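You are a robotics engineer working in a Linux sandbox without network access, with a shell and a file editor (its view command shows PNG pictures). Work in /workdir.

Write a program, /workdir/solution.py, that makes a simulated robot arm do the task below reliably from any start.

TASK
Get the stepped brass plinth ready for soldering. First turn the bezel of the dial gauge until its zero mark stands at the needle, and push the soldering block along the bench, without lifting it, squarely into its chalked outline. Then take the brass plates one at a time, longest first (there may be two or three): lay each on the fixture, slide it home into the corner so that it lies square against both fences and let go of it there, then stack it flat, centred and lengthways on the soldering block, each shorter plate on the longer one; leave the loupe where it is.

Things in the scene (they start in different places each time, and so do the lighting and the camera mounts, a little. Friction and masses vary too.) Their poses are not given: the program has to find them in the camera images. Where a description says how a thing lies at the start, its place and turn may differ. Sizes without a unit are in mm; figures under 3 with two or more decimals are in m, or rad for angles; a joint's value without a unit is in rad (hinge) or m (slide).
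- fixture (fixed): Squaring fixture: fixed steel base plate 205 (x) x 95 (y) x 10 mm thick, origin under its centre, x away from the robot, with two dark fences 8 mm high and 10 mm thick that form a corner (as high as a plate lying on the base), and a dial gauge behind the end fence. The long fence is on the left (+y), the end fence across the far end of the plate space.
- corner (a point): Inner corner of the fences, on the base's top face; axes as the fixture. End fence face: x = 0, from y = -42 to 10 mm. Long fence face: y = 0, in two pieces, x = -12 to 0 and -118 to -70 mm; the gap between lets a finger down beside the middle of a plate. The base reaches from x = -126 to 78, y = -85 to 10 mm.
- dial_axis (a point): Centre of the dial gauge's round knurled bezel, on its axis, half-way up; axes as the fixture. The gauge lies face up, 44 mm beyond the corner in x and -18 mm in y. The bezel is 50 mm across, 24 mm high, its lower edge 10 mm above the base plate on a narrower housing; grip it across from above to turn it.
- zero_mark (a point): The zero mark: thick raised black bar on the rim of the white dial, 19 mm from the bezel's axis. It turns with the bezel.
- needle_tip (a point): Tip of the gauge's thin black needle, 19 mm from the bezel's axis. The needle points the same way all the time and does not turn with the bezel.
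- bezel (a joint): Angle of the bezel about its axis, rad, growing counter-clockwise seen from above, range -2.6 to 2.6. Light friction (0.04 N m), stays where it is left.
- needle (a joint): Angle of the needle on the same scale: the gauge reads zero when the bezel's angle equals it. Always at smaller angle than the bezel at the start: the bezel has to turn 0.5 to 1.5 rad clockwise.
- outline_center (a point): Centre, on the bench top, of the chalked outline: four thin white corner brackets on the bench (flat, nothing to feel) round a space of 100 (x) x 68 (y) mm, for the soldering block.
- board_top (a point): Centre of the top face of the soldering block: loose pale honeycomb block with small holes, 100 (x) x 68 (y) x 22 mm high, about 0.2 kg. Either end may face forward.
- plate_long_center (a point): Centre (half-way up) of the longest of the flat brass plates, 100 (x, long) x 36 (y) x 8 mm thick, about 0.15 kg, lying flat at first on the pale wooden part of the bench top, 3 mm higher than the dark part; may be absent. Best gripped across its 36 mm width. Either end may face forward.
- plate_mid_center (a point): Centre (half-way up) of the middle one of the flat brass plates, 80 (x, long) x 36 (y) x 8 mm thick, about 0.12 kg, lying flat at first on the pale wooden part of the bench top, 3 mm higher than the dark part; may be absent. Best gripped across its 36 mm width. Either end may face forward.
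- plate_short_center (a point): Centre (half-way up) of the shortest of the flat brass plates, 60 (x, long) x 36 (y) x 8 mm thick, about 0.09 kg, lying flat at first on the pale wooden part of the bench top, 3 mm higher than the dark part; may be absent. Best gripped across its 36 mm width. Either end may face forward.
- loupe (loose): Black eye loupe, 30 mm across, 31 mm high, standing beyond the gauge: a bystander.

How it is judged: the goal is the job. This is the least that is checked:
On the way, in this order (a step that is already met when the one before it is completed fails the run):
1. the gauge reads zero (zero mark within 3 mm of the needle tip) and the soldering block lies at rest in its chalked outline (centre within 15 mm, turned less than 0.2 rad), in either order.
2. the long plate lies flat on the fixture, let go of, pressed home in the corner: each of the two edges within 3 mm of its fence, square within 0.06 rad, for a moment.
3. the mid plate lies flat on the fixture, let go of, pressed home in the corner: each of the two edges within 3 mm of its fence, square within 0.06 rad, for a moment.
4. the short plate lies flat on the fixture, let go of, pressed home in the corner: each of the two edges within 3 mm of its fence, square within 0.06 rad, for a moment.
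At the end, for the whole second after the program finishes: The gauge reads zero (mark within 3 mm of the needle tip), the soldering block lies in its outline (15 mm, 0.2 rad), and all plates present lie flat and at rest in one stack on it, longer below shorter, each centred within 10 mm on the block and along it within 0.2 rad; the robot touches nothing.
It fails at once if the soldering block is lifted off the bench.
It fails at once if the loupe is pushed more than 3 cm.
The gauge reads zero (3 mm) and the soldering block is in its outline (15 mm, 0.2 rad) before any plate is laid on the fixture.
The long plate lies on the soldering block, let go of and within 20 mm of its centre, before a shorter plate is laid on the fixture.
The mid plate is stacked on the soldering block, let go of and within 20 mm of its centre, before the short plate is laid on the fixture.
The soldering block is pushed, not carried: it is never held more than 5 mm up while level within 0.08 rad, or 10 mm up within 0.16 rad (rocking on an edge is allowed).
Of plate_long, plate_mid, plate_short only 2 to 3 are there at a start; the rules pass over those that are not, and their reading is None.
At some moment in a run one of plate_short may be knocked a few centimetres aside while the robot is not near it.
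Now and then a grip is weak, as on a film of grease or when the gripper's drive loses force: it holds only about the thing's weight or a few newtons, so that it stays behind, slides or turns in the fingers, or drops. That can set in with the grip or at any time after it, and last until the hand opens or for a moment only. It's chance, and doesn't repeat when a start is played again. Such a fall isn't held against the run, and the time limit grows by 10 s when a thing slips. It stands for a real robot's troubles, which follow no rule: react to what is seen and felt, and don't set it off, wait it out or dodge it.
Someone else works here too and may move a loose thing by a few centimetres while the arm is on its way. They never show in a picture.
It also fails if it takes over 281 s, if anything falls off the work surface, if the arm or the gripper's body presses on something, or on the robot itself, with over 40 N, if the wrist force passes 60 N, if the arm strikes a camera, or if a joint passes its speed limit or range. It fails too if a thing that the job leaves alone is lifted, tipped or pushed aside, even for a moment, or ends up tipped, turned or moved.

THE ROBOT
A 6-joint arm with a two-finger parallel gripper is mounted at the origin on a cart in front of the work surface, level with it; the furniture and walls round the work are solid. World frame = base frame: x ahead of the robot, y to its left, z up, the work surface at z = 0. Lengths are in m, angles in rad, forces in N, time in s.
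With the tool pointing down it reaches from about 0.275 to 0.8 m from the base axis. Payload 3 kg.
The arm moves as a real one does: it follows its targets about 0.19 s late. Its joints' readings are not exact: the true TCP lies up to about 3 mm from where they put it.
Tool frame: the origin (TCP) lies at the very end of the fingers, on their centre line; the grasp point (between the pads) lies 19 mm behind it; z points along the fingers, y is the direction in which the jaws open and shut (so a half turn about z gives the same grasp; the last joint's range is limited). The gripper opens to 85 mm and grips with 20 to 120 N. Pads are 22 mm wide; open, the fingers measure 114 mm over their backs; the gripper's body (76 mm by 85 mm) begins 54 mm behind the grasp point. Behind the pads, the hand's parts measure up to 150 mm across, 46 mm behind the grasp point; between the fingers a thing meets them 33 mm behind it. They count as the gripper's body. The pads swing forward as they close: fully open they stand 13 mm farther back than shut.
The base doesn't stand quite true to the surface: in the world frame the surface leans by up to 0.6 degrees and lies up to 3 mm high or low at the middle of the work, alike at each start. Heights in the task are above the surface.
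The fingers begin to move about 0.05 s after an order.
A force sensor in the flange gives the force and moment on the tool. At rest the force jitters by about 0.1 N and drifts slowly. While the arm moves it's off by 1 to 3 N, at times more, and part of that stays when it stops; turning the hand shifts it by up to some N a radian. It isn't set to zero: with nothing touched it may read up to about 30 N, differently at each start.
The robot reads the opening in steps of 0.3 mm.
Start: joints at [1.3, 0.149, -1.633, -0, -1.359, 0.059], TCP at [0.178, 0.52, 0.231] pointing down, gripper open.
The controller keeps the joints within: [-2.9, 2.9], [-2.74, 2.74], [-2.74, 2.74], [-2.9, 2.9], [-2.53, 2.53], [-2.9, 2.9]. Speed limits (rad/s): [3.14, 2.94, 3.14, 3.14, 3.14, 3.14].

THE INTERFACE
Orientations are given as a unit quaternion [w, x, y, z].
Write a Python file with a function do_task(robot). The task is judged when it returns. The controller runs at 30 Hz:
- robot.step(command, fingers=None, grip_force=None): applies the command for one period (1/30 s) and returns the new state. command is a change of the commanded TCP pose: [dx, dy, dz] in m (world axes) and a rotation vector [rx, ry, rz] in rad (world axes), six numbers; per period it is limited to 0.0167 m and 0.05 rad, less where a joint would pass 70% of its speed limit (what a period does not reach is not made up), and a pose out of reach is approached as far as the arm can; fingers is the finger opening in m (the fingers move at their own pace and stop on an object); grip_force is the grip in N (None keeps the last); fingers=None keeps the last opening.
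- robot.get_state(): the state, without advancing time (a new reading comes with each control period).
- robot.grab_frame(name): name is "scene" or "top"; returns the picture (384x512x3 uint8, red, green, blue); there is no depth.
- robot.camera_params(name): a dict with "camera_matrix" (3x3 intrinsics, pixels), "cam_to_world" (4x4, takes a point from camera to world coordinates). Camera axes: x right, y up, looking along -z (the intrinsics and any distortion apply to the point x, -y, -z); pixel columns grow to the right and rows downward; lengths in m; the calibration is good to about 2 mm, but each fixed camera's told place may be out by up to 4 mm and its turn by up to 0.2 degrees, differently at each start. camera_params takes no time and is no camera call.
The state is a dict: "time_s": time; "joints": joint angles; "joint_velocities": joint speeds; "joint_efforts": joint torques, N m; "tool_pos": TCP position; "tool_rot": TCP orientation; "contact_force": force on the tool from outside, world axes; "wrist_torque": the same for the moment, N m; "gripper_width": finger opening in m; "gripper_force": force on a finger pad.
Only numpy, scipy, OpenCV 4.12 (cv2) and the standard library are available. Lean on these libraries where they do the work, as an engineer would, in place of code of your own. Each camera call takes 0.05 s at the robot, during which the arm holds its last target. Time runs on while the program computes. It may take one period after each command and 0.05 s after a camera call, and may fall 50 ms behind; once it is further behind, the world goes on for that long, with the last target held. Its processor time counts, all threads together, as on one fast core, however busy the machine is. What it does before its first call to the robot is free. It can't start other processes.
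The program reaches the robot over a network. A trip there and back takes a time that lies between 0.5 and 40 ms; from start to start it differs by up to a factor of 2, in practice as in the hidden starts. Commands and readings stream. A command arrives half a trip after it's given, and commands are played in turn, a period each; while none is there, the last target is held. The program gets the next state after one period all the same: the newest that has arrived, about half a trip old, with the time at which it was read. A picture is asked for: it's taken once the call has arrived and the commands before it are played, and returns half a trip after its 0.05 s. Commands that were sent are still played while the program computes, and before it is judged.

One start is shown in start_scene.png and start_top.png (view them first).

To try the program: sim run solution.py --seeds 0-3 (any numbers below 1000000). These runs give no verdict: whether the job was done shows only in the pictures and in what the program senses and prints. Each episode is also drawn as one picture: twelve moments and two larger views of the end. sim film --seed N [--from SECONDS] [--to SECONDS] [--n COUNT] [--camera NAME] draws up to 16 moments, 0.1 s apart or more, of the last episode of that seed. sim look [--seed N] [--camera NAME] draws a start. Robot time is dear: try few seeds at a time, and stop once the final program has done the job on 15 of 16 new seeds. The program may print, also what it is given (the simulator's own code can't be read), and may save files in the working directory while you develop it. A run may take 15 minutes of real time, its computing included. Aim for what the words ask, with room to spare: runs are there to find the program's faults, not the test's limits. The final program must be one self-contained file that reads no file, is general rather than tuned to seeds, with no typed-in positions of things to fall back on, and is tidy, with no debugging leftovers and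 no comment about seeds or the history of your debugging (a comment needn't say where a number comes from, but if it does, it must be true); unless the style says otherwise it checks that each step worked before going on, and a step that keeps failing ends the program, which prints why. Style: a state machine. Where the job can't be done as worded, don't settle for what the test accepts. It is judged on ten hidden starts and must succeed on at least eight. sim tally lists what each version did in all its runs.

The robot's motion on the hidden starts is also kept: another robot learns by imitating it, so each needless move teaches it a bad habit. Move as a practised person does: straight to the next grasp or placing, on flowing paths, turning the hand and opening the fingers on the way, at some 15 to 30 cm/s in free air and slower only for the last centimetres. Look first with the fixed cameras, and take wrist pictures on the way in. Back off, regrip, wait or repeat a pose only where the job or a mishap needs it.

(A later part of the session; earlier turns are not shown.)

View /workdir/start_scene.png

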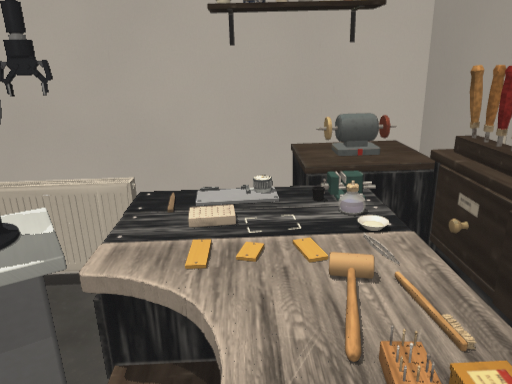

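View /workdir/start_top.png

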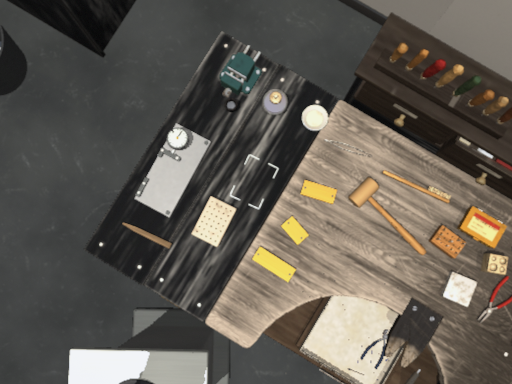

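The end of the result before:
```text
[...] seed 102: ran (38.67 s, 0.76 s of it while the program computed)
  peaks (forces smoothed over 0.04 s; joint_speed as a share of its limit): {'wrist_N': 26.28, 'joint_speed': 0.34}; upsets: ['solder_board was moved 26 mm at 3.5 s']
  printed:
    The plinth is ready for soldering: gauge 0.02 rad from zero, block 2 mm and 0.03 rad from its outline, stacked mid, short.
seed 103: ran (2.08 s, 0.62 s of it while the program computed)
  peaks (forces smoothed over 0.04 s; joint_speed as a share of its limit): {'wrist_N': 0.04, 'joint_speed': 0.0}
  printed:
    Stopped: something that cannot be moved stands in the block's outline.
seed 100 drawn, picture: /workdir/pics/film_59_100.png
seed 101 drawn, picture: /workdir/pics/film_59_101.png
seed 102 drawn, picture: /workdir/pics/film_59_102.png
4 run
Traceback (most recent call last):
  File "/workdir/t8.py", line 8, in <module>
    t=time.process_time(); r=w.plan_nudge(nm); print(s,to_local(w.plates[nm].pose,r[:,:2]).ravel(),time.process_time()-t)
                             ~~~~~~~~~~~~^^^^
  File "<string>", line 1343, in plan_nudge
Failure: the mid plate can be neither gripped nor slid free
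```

```bash
cd /workdir && sim look --seed 103 --camera top; sim look --seed 103 --camera scene; cat t3.py | head -40; ls *.py; cat grab.py 2>/dev/null
```

```text
picture: /workdir/pics/look_63.png
picture: /workdir/pics/look_64.png
from m import *
import time,sys
exec(''.join(open(f).read() for f in sorted(glob.glob('src/[1-5]*'))))
np.set_printoptions(precision=3,suppress=True,linewidth=200)
# camera poses for the look pictures: from static features matched to a reference picture
ref=D[7]; rc=Camera.from_params(ref['top_p']); sift=cv2.SIFT_create(contrastThreshold=0.02); k0,d0=sift.detectAndCompute(ref['top'][0],None)
def cam_for(im):
    k,d=sift.detectAndCompute(im,None); M=[a for a,b in cv2.BFMatcher().knnMatch(d0,d,2) if a.distance<.75*b.distance]
    p0=np.array([k0[m.queryIdx].pt for m in M]); p1=np.array([k[m.trainIdx].pt for m in M])
    r=extend(p0,1)@np.linalg.inv(rc.matrix).T@rc.axes.T; X=rc.place-r*rc.place[2]/r[:,2:]
    ok,rv,tv,inl=cv2.solvePnPRansac(X,p1,rc.matrix,None,cv2.Rodrigues(rc.axes.T)[0],(-rc.axes.T@rc.place).reshape(3,1),True,reprojectionError=1.0)
    R=cv2.Rodrigues(rv)[0]; return Camera(rc.matrix,R.T,(-R.T@tv).ravel())
cases=[(f'g{i}',d['top'][0],Camera.from_params(d['top_p']),d) for i,d in enumerate(D)]
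for f in sorted(glob.glob('looks/*.png'),key=lambda f:int(f[6:-4])):
    im=cv2.imread(f)[...,::-1].copy(); cases.append((f[6:-4],im,cam_for(im),None))
if len(sys.argv)>1: cases=[c for c in cases if c[0] in sys.argv[1:]]
T=[]
for nm,im,cam,d in cases:
    top=View(im,cam); sc=View(d['scene'][0],Camera.from_params(d['scene_p'])) if d else View(im,cam)
    S=1.5; out=cv2.resize(im[...,::-1],None,fx=S,fy=S); t0=time.process_time()
    def poly(P,c): cv2.polylines(out,[cv2.convexHull(((cam.project(P)+.5)*S*8-4).astype(np.int32))],True,c,1,cv2.LINE_AA,3)
    try:
        w=World({'top':im,'scene':d['scene'][0] if d else im},{'top':cam,'scene':sc.camera}); sc=View(d['scene'][0] if d else im,w.cameras['scene']); w.bench.mark_ceramic(sc); t1=time.process_time(); msg=''
        for p in (cam.project(extend(w.bench.grid.xy[w.bench.clutter_gap==0][::3],0))*S).astype(int): cv2.circle(out,tuple(p),0,(0,0,255))
        for b in w.things(): poly(b.corners(),(255,0,255))
        poly(Box((.1,.068,0),w.outline).corners(),(0,255,0))
        if d: msg=' '.join(f"{(fit_box([sc],m_,x).pose-x.pose)*1000//1} {agreement([sc],m_,x):.2f}" for m_,x in [('ceramic',w.block)]+[('brass',p) for p in w.plates.values()])
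        parked=[]
        for _ in range(4):
            t2=time.process_time(); n,st=w.plan_block(); t3=time.process_time()
            if not n: break
            w.plates[n]=w.parking_place(n); parked.append(n); poly(w.plates[n].corners(),(255,255,0))
        for s,c in zip(st,[(255,128,0),(0,200,255),(255,255,255)]):
            for p in list(s.poses[::12])+[s.poses[-1]]:
                F=extend(to_world(pusher_pose(p,s.face),finger_points(FACE_OPENING[s.face])),0); poly(F[:9],c); poly(F[9:],c)
            if s is not st[-1]: poly(Box((.1,.068,0),s.poses[-1]).corners(),c)
        print(nm,list(w.plates),f'ndl {w.needle-w.corner[2]:.2f} turn {w.gauge_error:.2f} out',w.outline,f'{w.chalk_seen:.2f}',parked,[len(s.poses) for s in st],f't {t1-t0:.2f} {t3-t2:.2f}',msg)
    except Failure as e: print(nm,'FAIL',e)
    out=out[int(70*S):int(310*S),int(115*S):int(375*S)].copy(); cv2.putText(out,nm,(5,20),0,.7,(0,255,255),2); T.append(out)
while len(T)%20: T.append(T[0]*0)
dev.py
devtail.py
droptail.py
droptest.py
ed.py
exp1.py
exp2.py
grab.py
m.py
pb.py
pc.py
pv.py
pw.py
solution.py
t1.py
t2.py
t3.py
t4.py
t5.py
t6.py
t7.py
t8.py
tp.py
tr.py
v.py
import numpy as np, pickle, time, os
def do_task(robot):
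    d={}
    for n in ("scene","top"):
        d[n]=[robot.grab_frame(n) for _ in range(3)]; d[n+"_p"]=robot.camera_params(n)
    d["s"]=robot.get_state()
    k=len([f for f in os.listdir("data") if f.startswith("g")])
    pickle.dump(d,open(f"data/g{k}_{int(d['top'][0].sum())%1000}.pkl","wb"))
    np.set_printoptions(precision=4,suppress=True)
    print(d["scene_p"],d["top_p"],d["s"])
```

```bash
cd /workdir && cp pics/look_63.png looks/103.png && cat > t9.py <<'E'
import sys
src=open('t3.py').read().split("if len(sys.argv)>1")[0].replace("for f in sorted(glob.glob('looks/*.png'),key=lambda f:int(f[6:-4])):","for f in ['looks/103.png']:"); exec(src)
World.block_goal=lambda s:s.outline
T=[]
for nm,im,cam,d in cases:
    if nm!='103' and d is None: continue
    w=World({'top':im,'scene':im},{'top':cam,'scene':cam}); pts=to_world(w.outline,BLOCK_RIM)
    if w.room(pts,[w.fixture]).min()>0: continue
    print(nm,'fixture',w.fixture.distance(pts).min(),'clutter',w.room(pts,[]).min(),w.chalk_seen,to_local(w.fixture.pose,w.outline[:2]),wrap(w.outline[2]-w.fixture.pose[2],np.pi))
    S=5; out=cv2.resize(im[...,::-1],None,fx=S,fy=S,interpolation=2)
    def poly(P,c): cv2.polylines(out,[cv2.convexHull(((cam.project(P)+.5)*S).astype(np.int32))],True,c,1)
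    for b in w.things(): poly(b.corners(),(255,0,255))
    poly(Box((.1,.068,0),w.outline).corners(),(0,255,0))
    for p in (cam.project(extend(w.bench.grid.xy[w.bench.clutter_gap==0],0))*S).astype(int): cv2.circle(out,tuple(p),0,(0,0,255))
    T.append(out[90*S:270*S,130*S:320*S])
cv2.imwrite('v1.png',np.hstack(T))
E
python3 t9.py
```

View /workdir/v1.png

```text
g3 fixture -0.04486427460409419 clutter 0.06973961 0.20362155139446259 [ 0.101 -0.014] -0.11496938605065865
103 fixture -0.046442360294740685 clutter 0.06990394 0.22707071900367737 [ 0.03  -0.041] -0.12034849461030017
```

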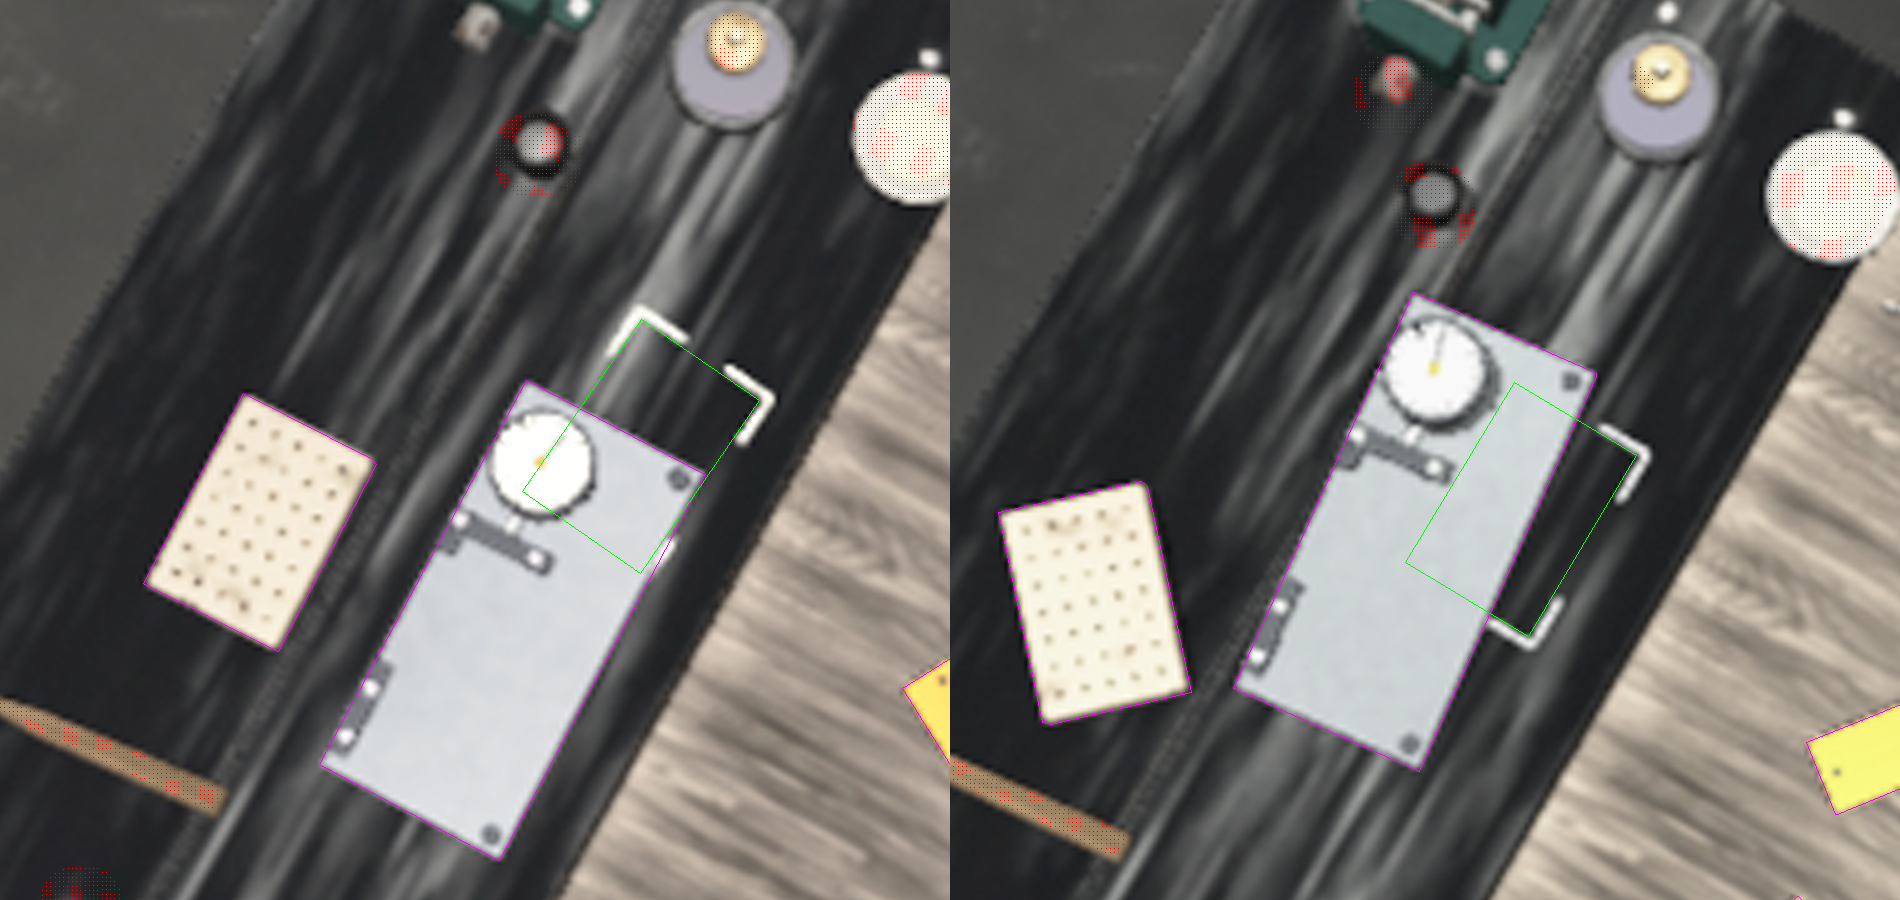

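```bash
cd /workdir && sim run solution.py --seeds 104-107 | tee final2.txt
```

```text
seed 104: ran (42.52 s, 0.77 s of it while the program computed)
  peaks (forces smoothed over 0.04 s; joint_speed as a share of its limit): {'wrist_N': 26.08, 'joint_speed': 0.36}
  printed:
    STACK_PLATE: the plate slipped out of the fingers
    The plinth is ready for soldering: gauge 0.06 rad from zero, block 2 mm and 0.02 rad from its outline, stacked long, mid.
seed 105: ran (51.04 s, 0.78 s of it while the program computed)
  peaks (forces smoothed over 0.04 s; joint_speed as a share of its limit): {'wrist_N': 27.54, 'joint_speed': 0.51}; upsets: ['solder_board was moved 29 mm at 3.9 s']
  printed:
    The plinth is ready for soldering: gauge 0.03 rad from zero, block 3 mm and 0.01 rad from its outline, stacked long, mid, short.
seed 106: ran (56.34 s, 0.74 s of it while the program computed)
  peaks (forces smoothed over 0.04 s; joint_speed as a share of its limit): {'wrist_N': 24.82, 'joint_speed': 0.57}
  printed:
    SQUARE_PLATE: the plate slipped out of the fingers
    STACK_PLATE: the plate slipped out of the fingers
    The plinth is ready for soldering: gauge 0.02 rad from zero, block 0 mm and 0.01 rad from its outline, stacked long, mid, short.
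seed 107: ran (39.51 s, 0.54 s of it while the program computed)
  peaks (forces smoothed over 0.04 s; joint_speed as a share of its limit): {'wrist_N': 26.17, 'joint_speed': 0.52}; upsets: ['plate_short knocked at 18.9 s']
  printed:
    The plinth is ready for soldering: gauge 0.00 rad from zero, block 3 mm and 0.01 rad from its outline, stacked mid, short.
seed 104 drawn, picture: /workdir/pics/film_63_104.png
seed 105 drawn, picture: /workdir/pics/film_63_105.png
seed 106 drawn, picture: /workdir/pics/film_63_106.png
seed 107 drawn, picture: /workdir/pics/film_63_107.png
4 run
```

```bash
cd /workdir && sim run solution.py --seeds 108-111 | tee final3.txt
```

```text
seed 108: ran (54.38 s, 0.69 s of it while the program computed)
  peaks (forces smoothed over 0.04 s; joint_speed as a share of its limit): {'wrist_N': 28.7, 'joint_speed': 0.48}; upsets: ['solder_board was moved 27 mm at 3.5 s', 'plate_short knocked at 35.5 s']
  printed:
    The plinth is ready for soldering: gauge 0.03 rad from zero, block 3 mm and 0.01 rad from its outline, stacked long, mid, short.
seed 109: ran (55.51 s, 0.73 s of it while the program computed)
  peaks (forces smoothed over 0.04 s; joint_speed as a share of its limit): {'wrist_N': 25.42, 'joint_speed': 0.53}
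  printed:
    SQUARE_PLATE: the plate slipped out of the fingers
    The plinth is ready for soldering: gauge 0.01 rad from zero, block 6 mm and 0.01 rad from its outline, stacked long, mid, short.
seed 110: ran (49.98 s, 0.72 s of it while the program computed)
  peaks (forces smoothed over 0.04 s; joint_speed as a share of its limit): {'wrist_N': 29.64, 'joint_speed': 0.55}
  printed:
    The plinth is ready for soldering: gauge 0.05 rad from zero, block 1 mm and 0.01 rad from its outline, stacked long, mid, short.
seed 111: ran (49.13 s, 0.81 s of it while the program computed)
  peaks (forces smoothed over 0.04 s; joint_speed as a share of its limit): {'wrist_N': 28.71, 'joint_speed': 0.57}; upsets: ['plate_short knocked at 25.0 s']
  printed:
    The plinth is ready for soldering: gauge 0.03 rad from zero, block 2 mm and 0.00 rad from its outline, stacked long, mid, short.
seed 108 drawn, picture: /workdir/pics/film_67_108.png
seed 109 drawn, picture: /workdir/pics/film_67_109.png
seed 110 drawn, picture: /workdir/pics/film_67_110.png
seed 111 drawn, picture: /workdir/pics/film_67_111.png
4 run
```

```bash
cd /workdir && sim run solution.py --seeds 112-115 | tee final4.txt; python3 - <<'E'
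import cv2,glob,numpy as np
T=[]
for s in range(100,116):
    f=glob.glob(f'/workdir/pics/film_*_{s}.png')
    if not f: continue
    im=cv2.imread(f[0]); a=cv2.resize(im[790:970,170:370],None,fx=1.6,fy=1.6,interpolation=2); b=cv2.resize(im[850:970,830:1010],None,fx=2.4,fy=2.4,interpolation=2)
    o=np.hstack([a,b]); cv2.putText(o,str(s),(5,22),0,.8,(0,255,255),2); T.append(o)
while len(T)%3: T.append(T[0]*0)
cv2.imwrite('/workdir/v1.png',np.vstack([np.hstack(T[i:i+3]) for i in range(0,len(T),3)]))
E
sim tally | tail -8
```

View /workdir/v1.png

```text
seed 112: ran (52.97 s, 0.73 s of it while the program computed)
  peaks (forces smoothed over 0.04 s; joint_speed as a share of its limit): {'wrist_N': 28.48, 'joint_speed': 0.48}; upsets: ['plate_short knocked at 33.0 s']
  printed:
    STACK_PLATE: the plate slipped out of the fingers
    The plinth is ready for soldering: gauge 0.02 rad from zero, block 2 mm and 0.01 rad from its outline, stacked long, mid, short.
seed 113: ran (41.55 s, 0.74 s of it while the program computed)
  peaks (forces smoothed over 0.04 s; joint_speed as a share of its limit): {'wrist_N': 25.07, 'joint_speed': 0.53}
  printed:
    The plinth is ready for soldering: gauge 0.01 rad from zero, block 2 mm and 0.00 rad from its outline, stacked mid, short.
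seed 114: ran (63.76 s, 0.76 s of it while the program computed)
  peaks (forces smoothed over 0.04 s; joint_speed as a share of its limit): {'wrist_N': 33.34, 'joint_speed': 0.44}
  printed:
    The plinth is ready for soldering: gauge 0.01 rad from zero, block 1 mm and 0.00 rad from its outline, stacked long, mid, short.
seed 115: ran (56.55 s, 0.74 s of it while the program computed)
  peaks (forces smoothed over 0.04 s; joint_speed as a share of its limit): {'wrist_N': 32.27, 'joint_speed': 0.39}; upsets: ['plate_short knocked at 15.4 s']
  printed:
    The plinth is ready for soldering: gauge 0.04 rad from zero, block 0 mm and 0.00 rad from its outline, stacked long, mid, short.
seed 112 drawn, picture: /workdir/pics/film_71_112.png
seed 113 drawn, picture: /workdir/pics/film_71_113.png
seed 114 drawn, picture: /workdir/pics/film_71_114.png
seed 115 drawn, picture: /workdir/pics/film_71_115.png
4 run
version 12, dev.py: 3 runs, on seeds 0-2; peak wrist force 39 N, highest fall 0 mm, largest shift of a thing to be left alone 0 mm
version 13, dev.py: 4 runs, on seeds 0-1,4-5; peak wrist force 28 N, highest fall 0 mm, largest shift of a thing to be left alone 0 mm
version 14, dev.py: 4 runs, on seeds 4,6,11-12; peak wrist force 27 N, highest fall 0 mm, largest shift of a thing to be left alone 0 mm
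version 15, dev.py: 4 runs, on seeds 18,21,24-25; peak wrist force 35 N, highest fall 0 mm, largest shift of a thing to be left alone 0 mm
version 16, droptest.py: 2 runs, on seeds 20,55; peak wrist force 27 N, highest fall 52 mm, largest shift of a thing to be left alone 0 mm
version 17, droptest.py: 3 runs, on seeds 20,39,70; peak wrist force 27 N, highest fall 44 mm, largest shift of a thing to be left alone 0 mm
version 18, droptest.py: 3 runs, on seeds 20,39,70; peak wrist force 51 N, highest fall 53 mm, largest shift of a thing to be left alone 0 mm
version 19, solution.py as it stands: 16 runs, on seeds 100-115; peak wrist force 33 N, highest fall 0 mm, largest shift of a thing to be left alone 0 mm
```

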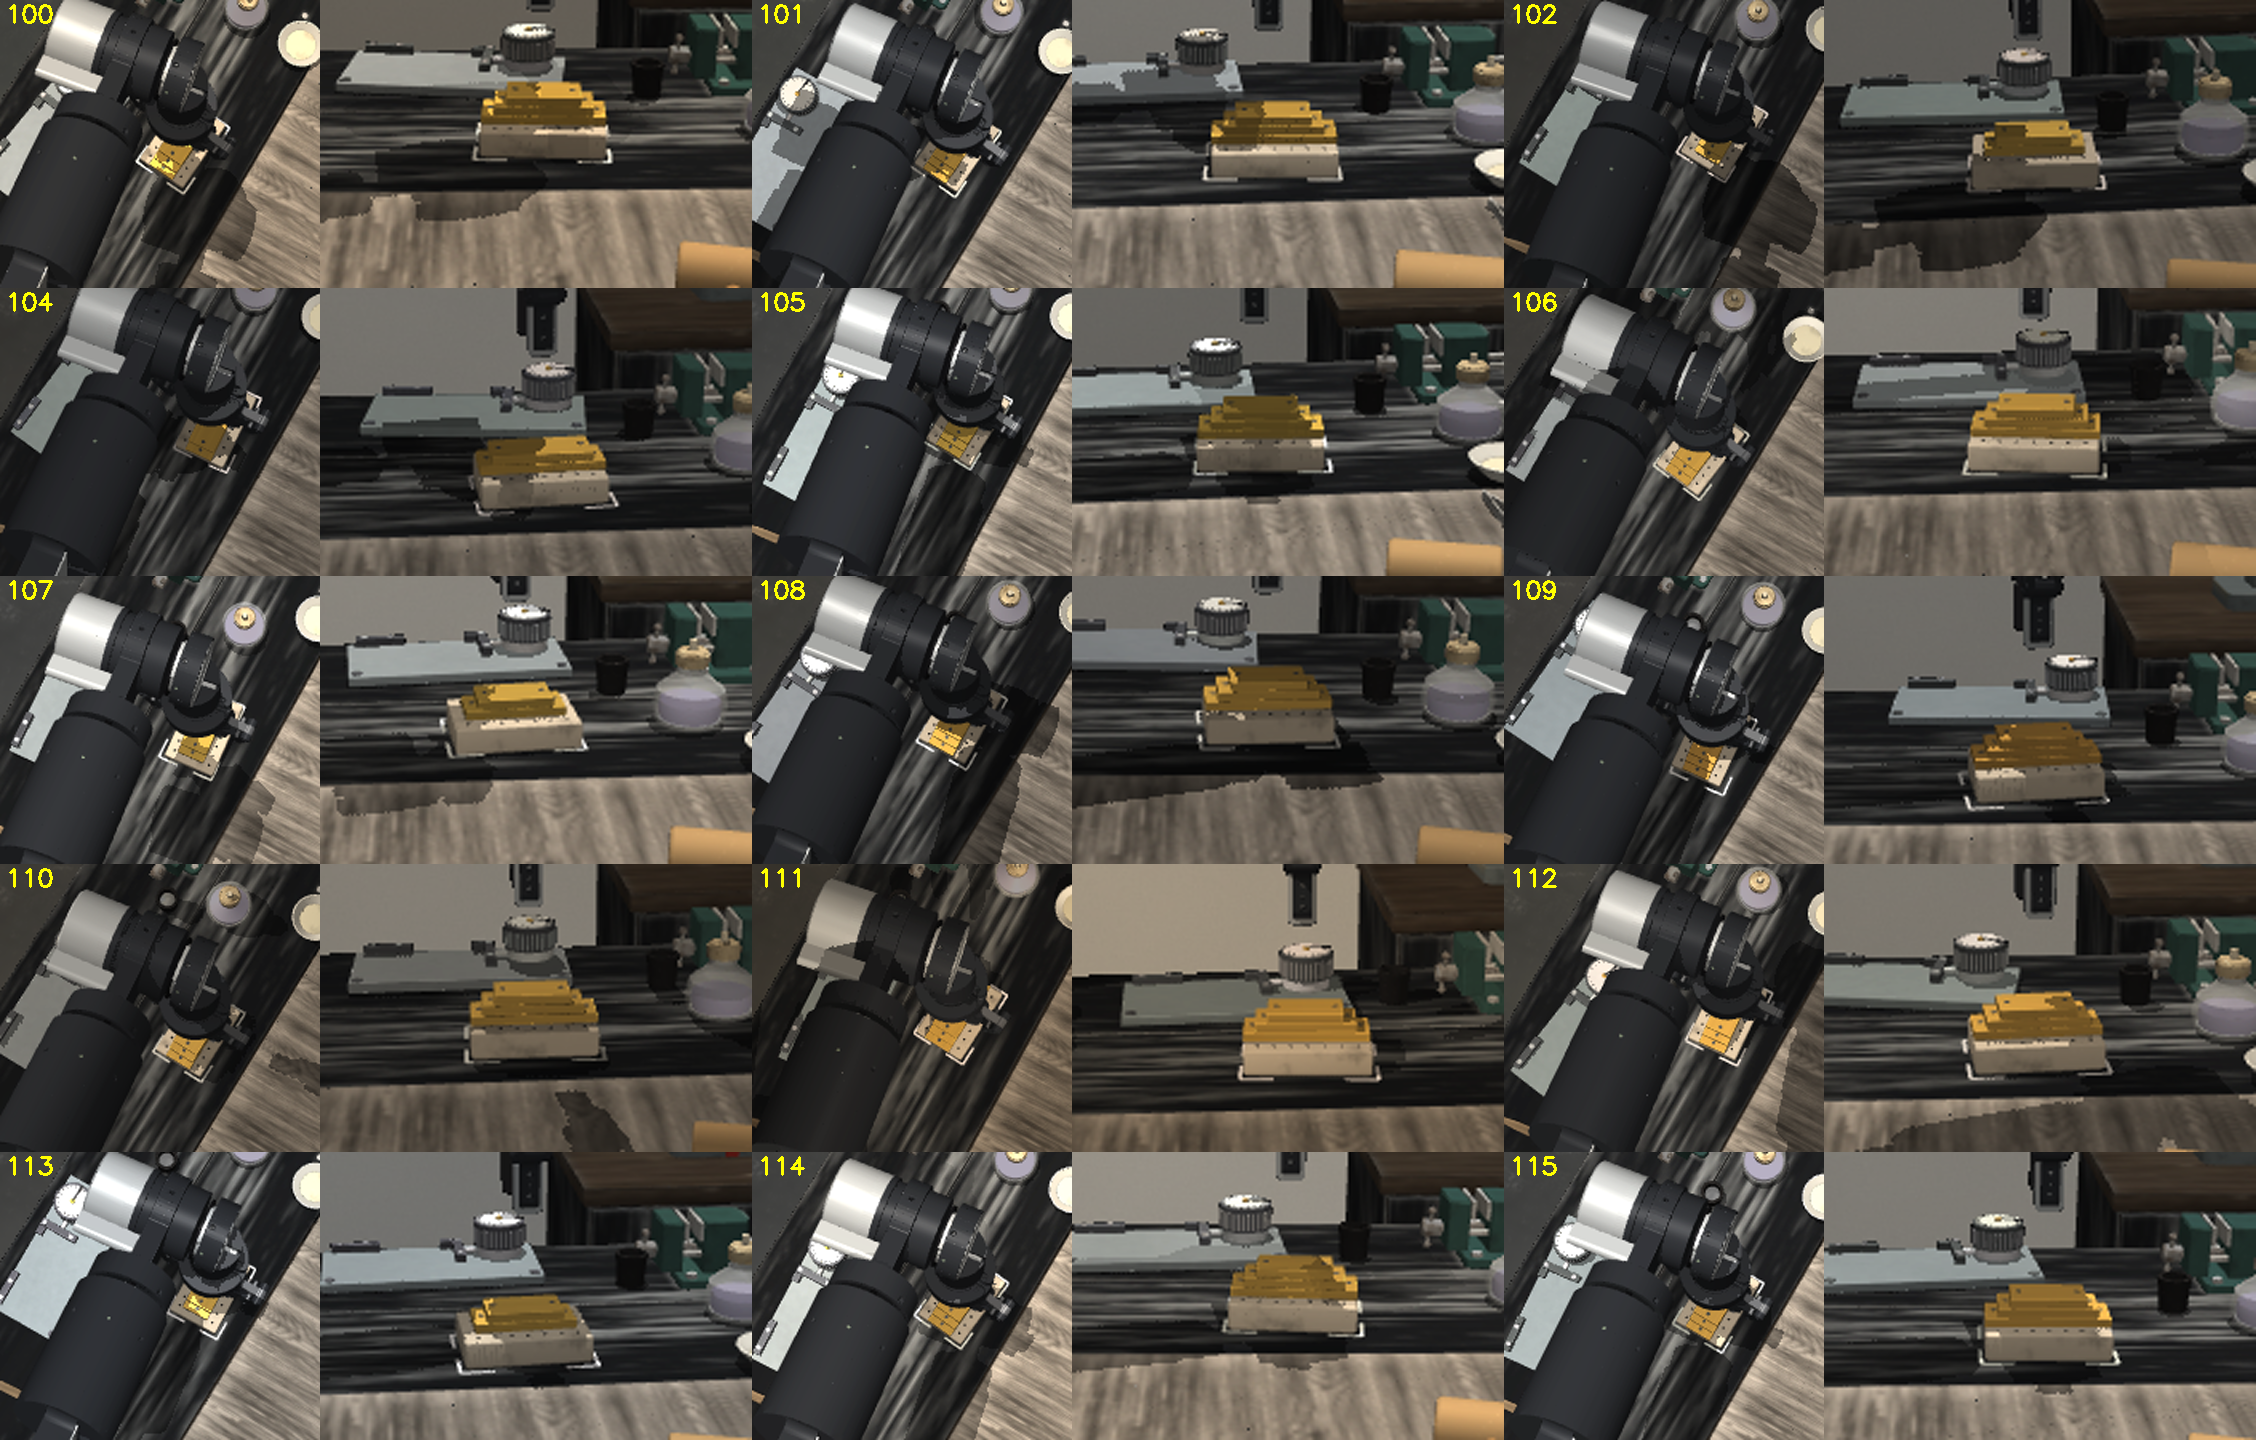

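```bash
cd /workdir && python3 - <<'E'
import cv2,glob,numpy as np
T=[]
for s in (102,104,107,113):
    im=cv2.imread(glob.glob(f'pics/film_*_{s}.png')[0]); T.append(np.vstack([cv2.resize(im[:225,:300],(480,360)),cv2.resize(im[675:,600:],(480,360))]))
cv2.imwrite('v1.png',np.hstack(T))
E
cat src/*.py | cmp - solution.py && wc -l solution.py; grep -c slipped final?.txt; grep -o "knocked\|was moved" final?.txt | cut -d: -f2 | sort | uniq -c; grep -nE "open\(|pickle|imread|import os" solution.py
```

View /workdir/v1.png

```text
1780 solution.py
final1.txt:1
final2.txt:3
final3.txt:1
final4.txt:1
      7 knocked
      3 was moved
```

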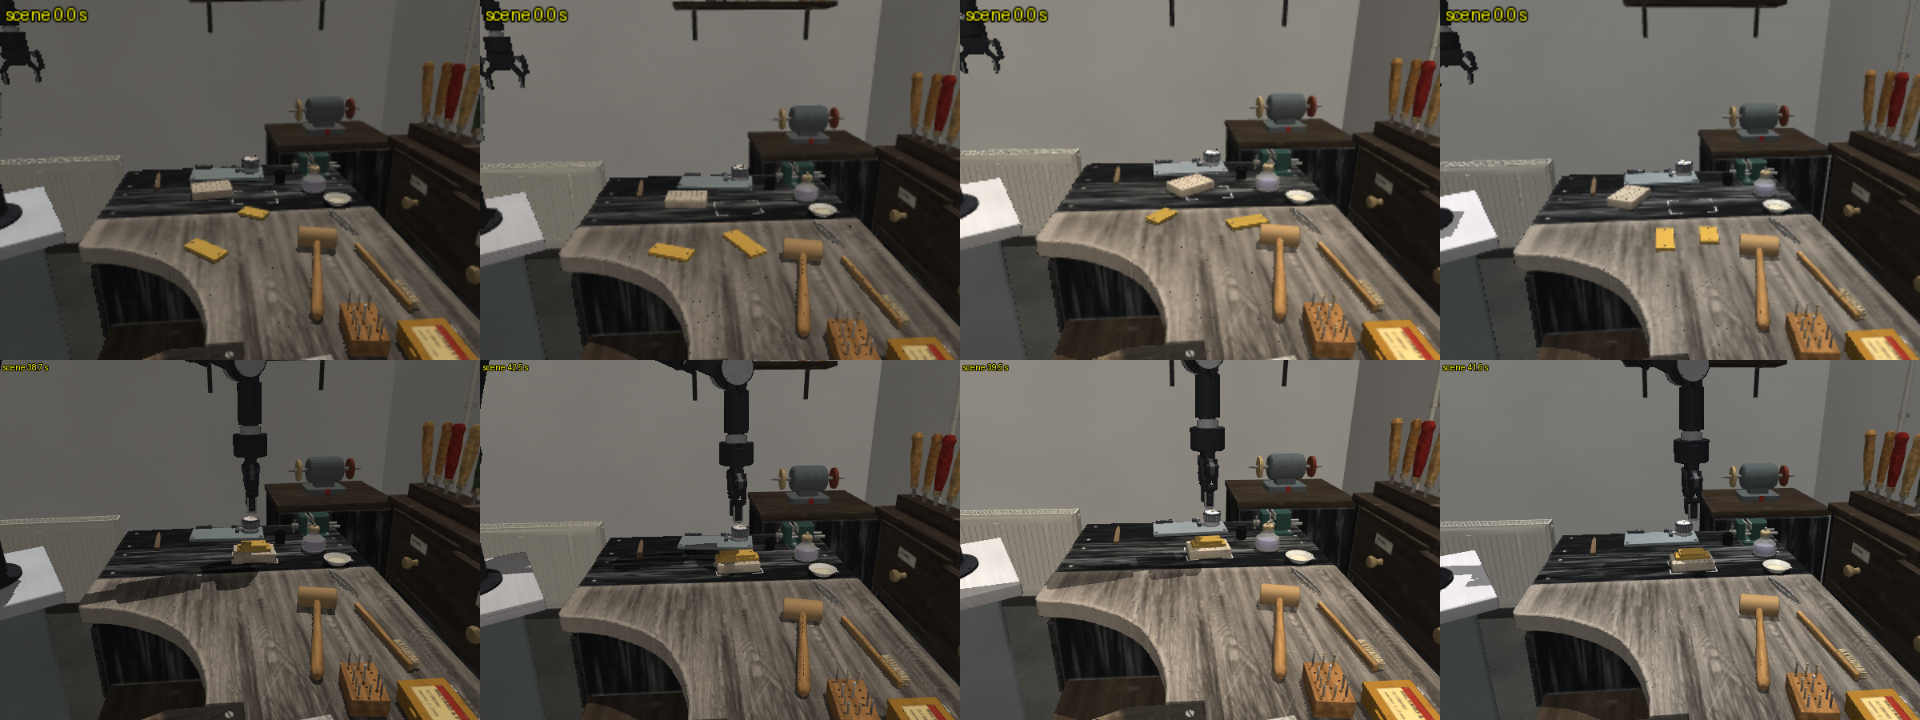

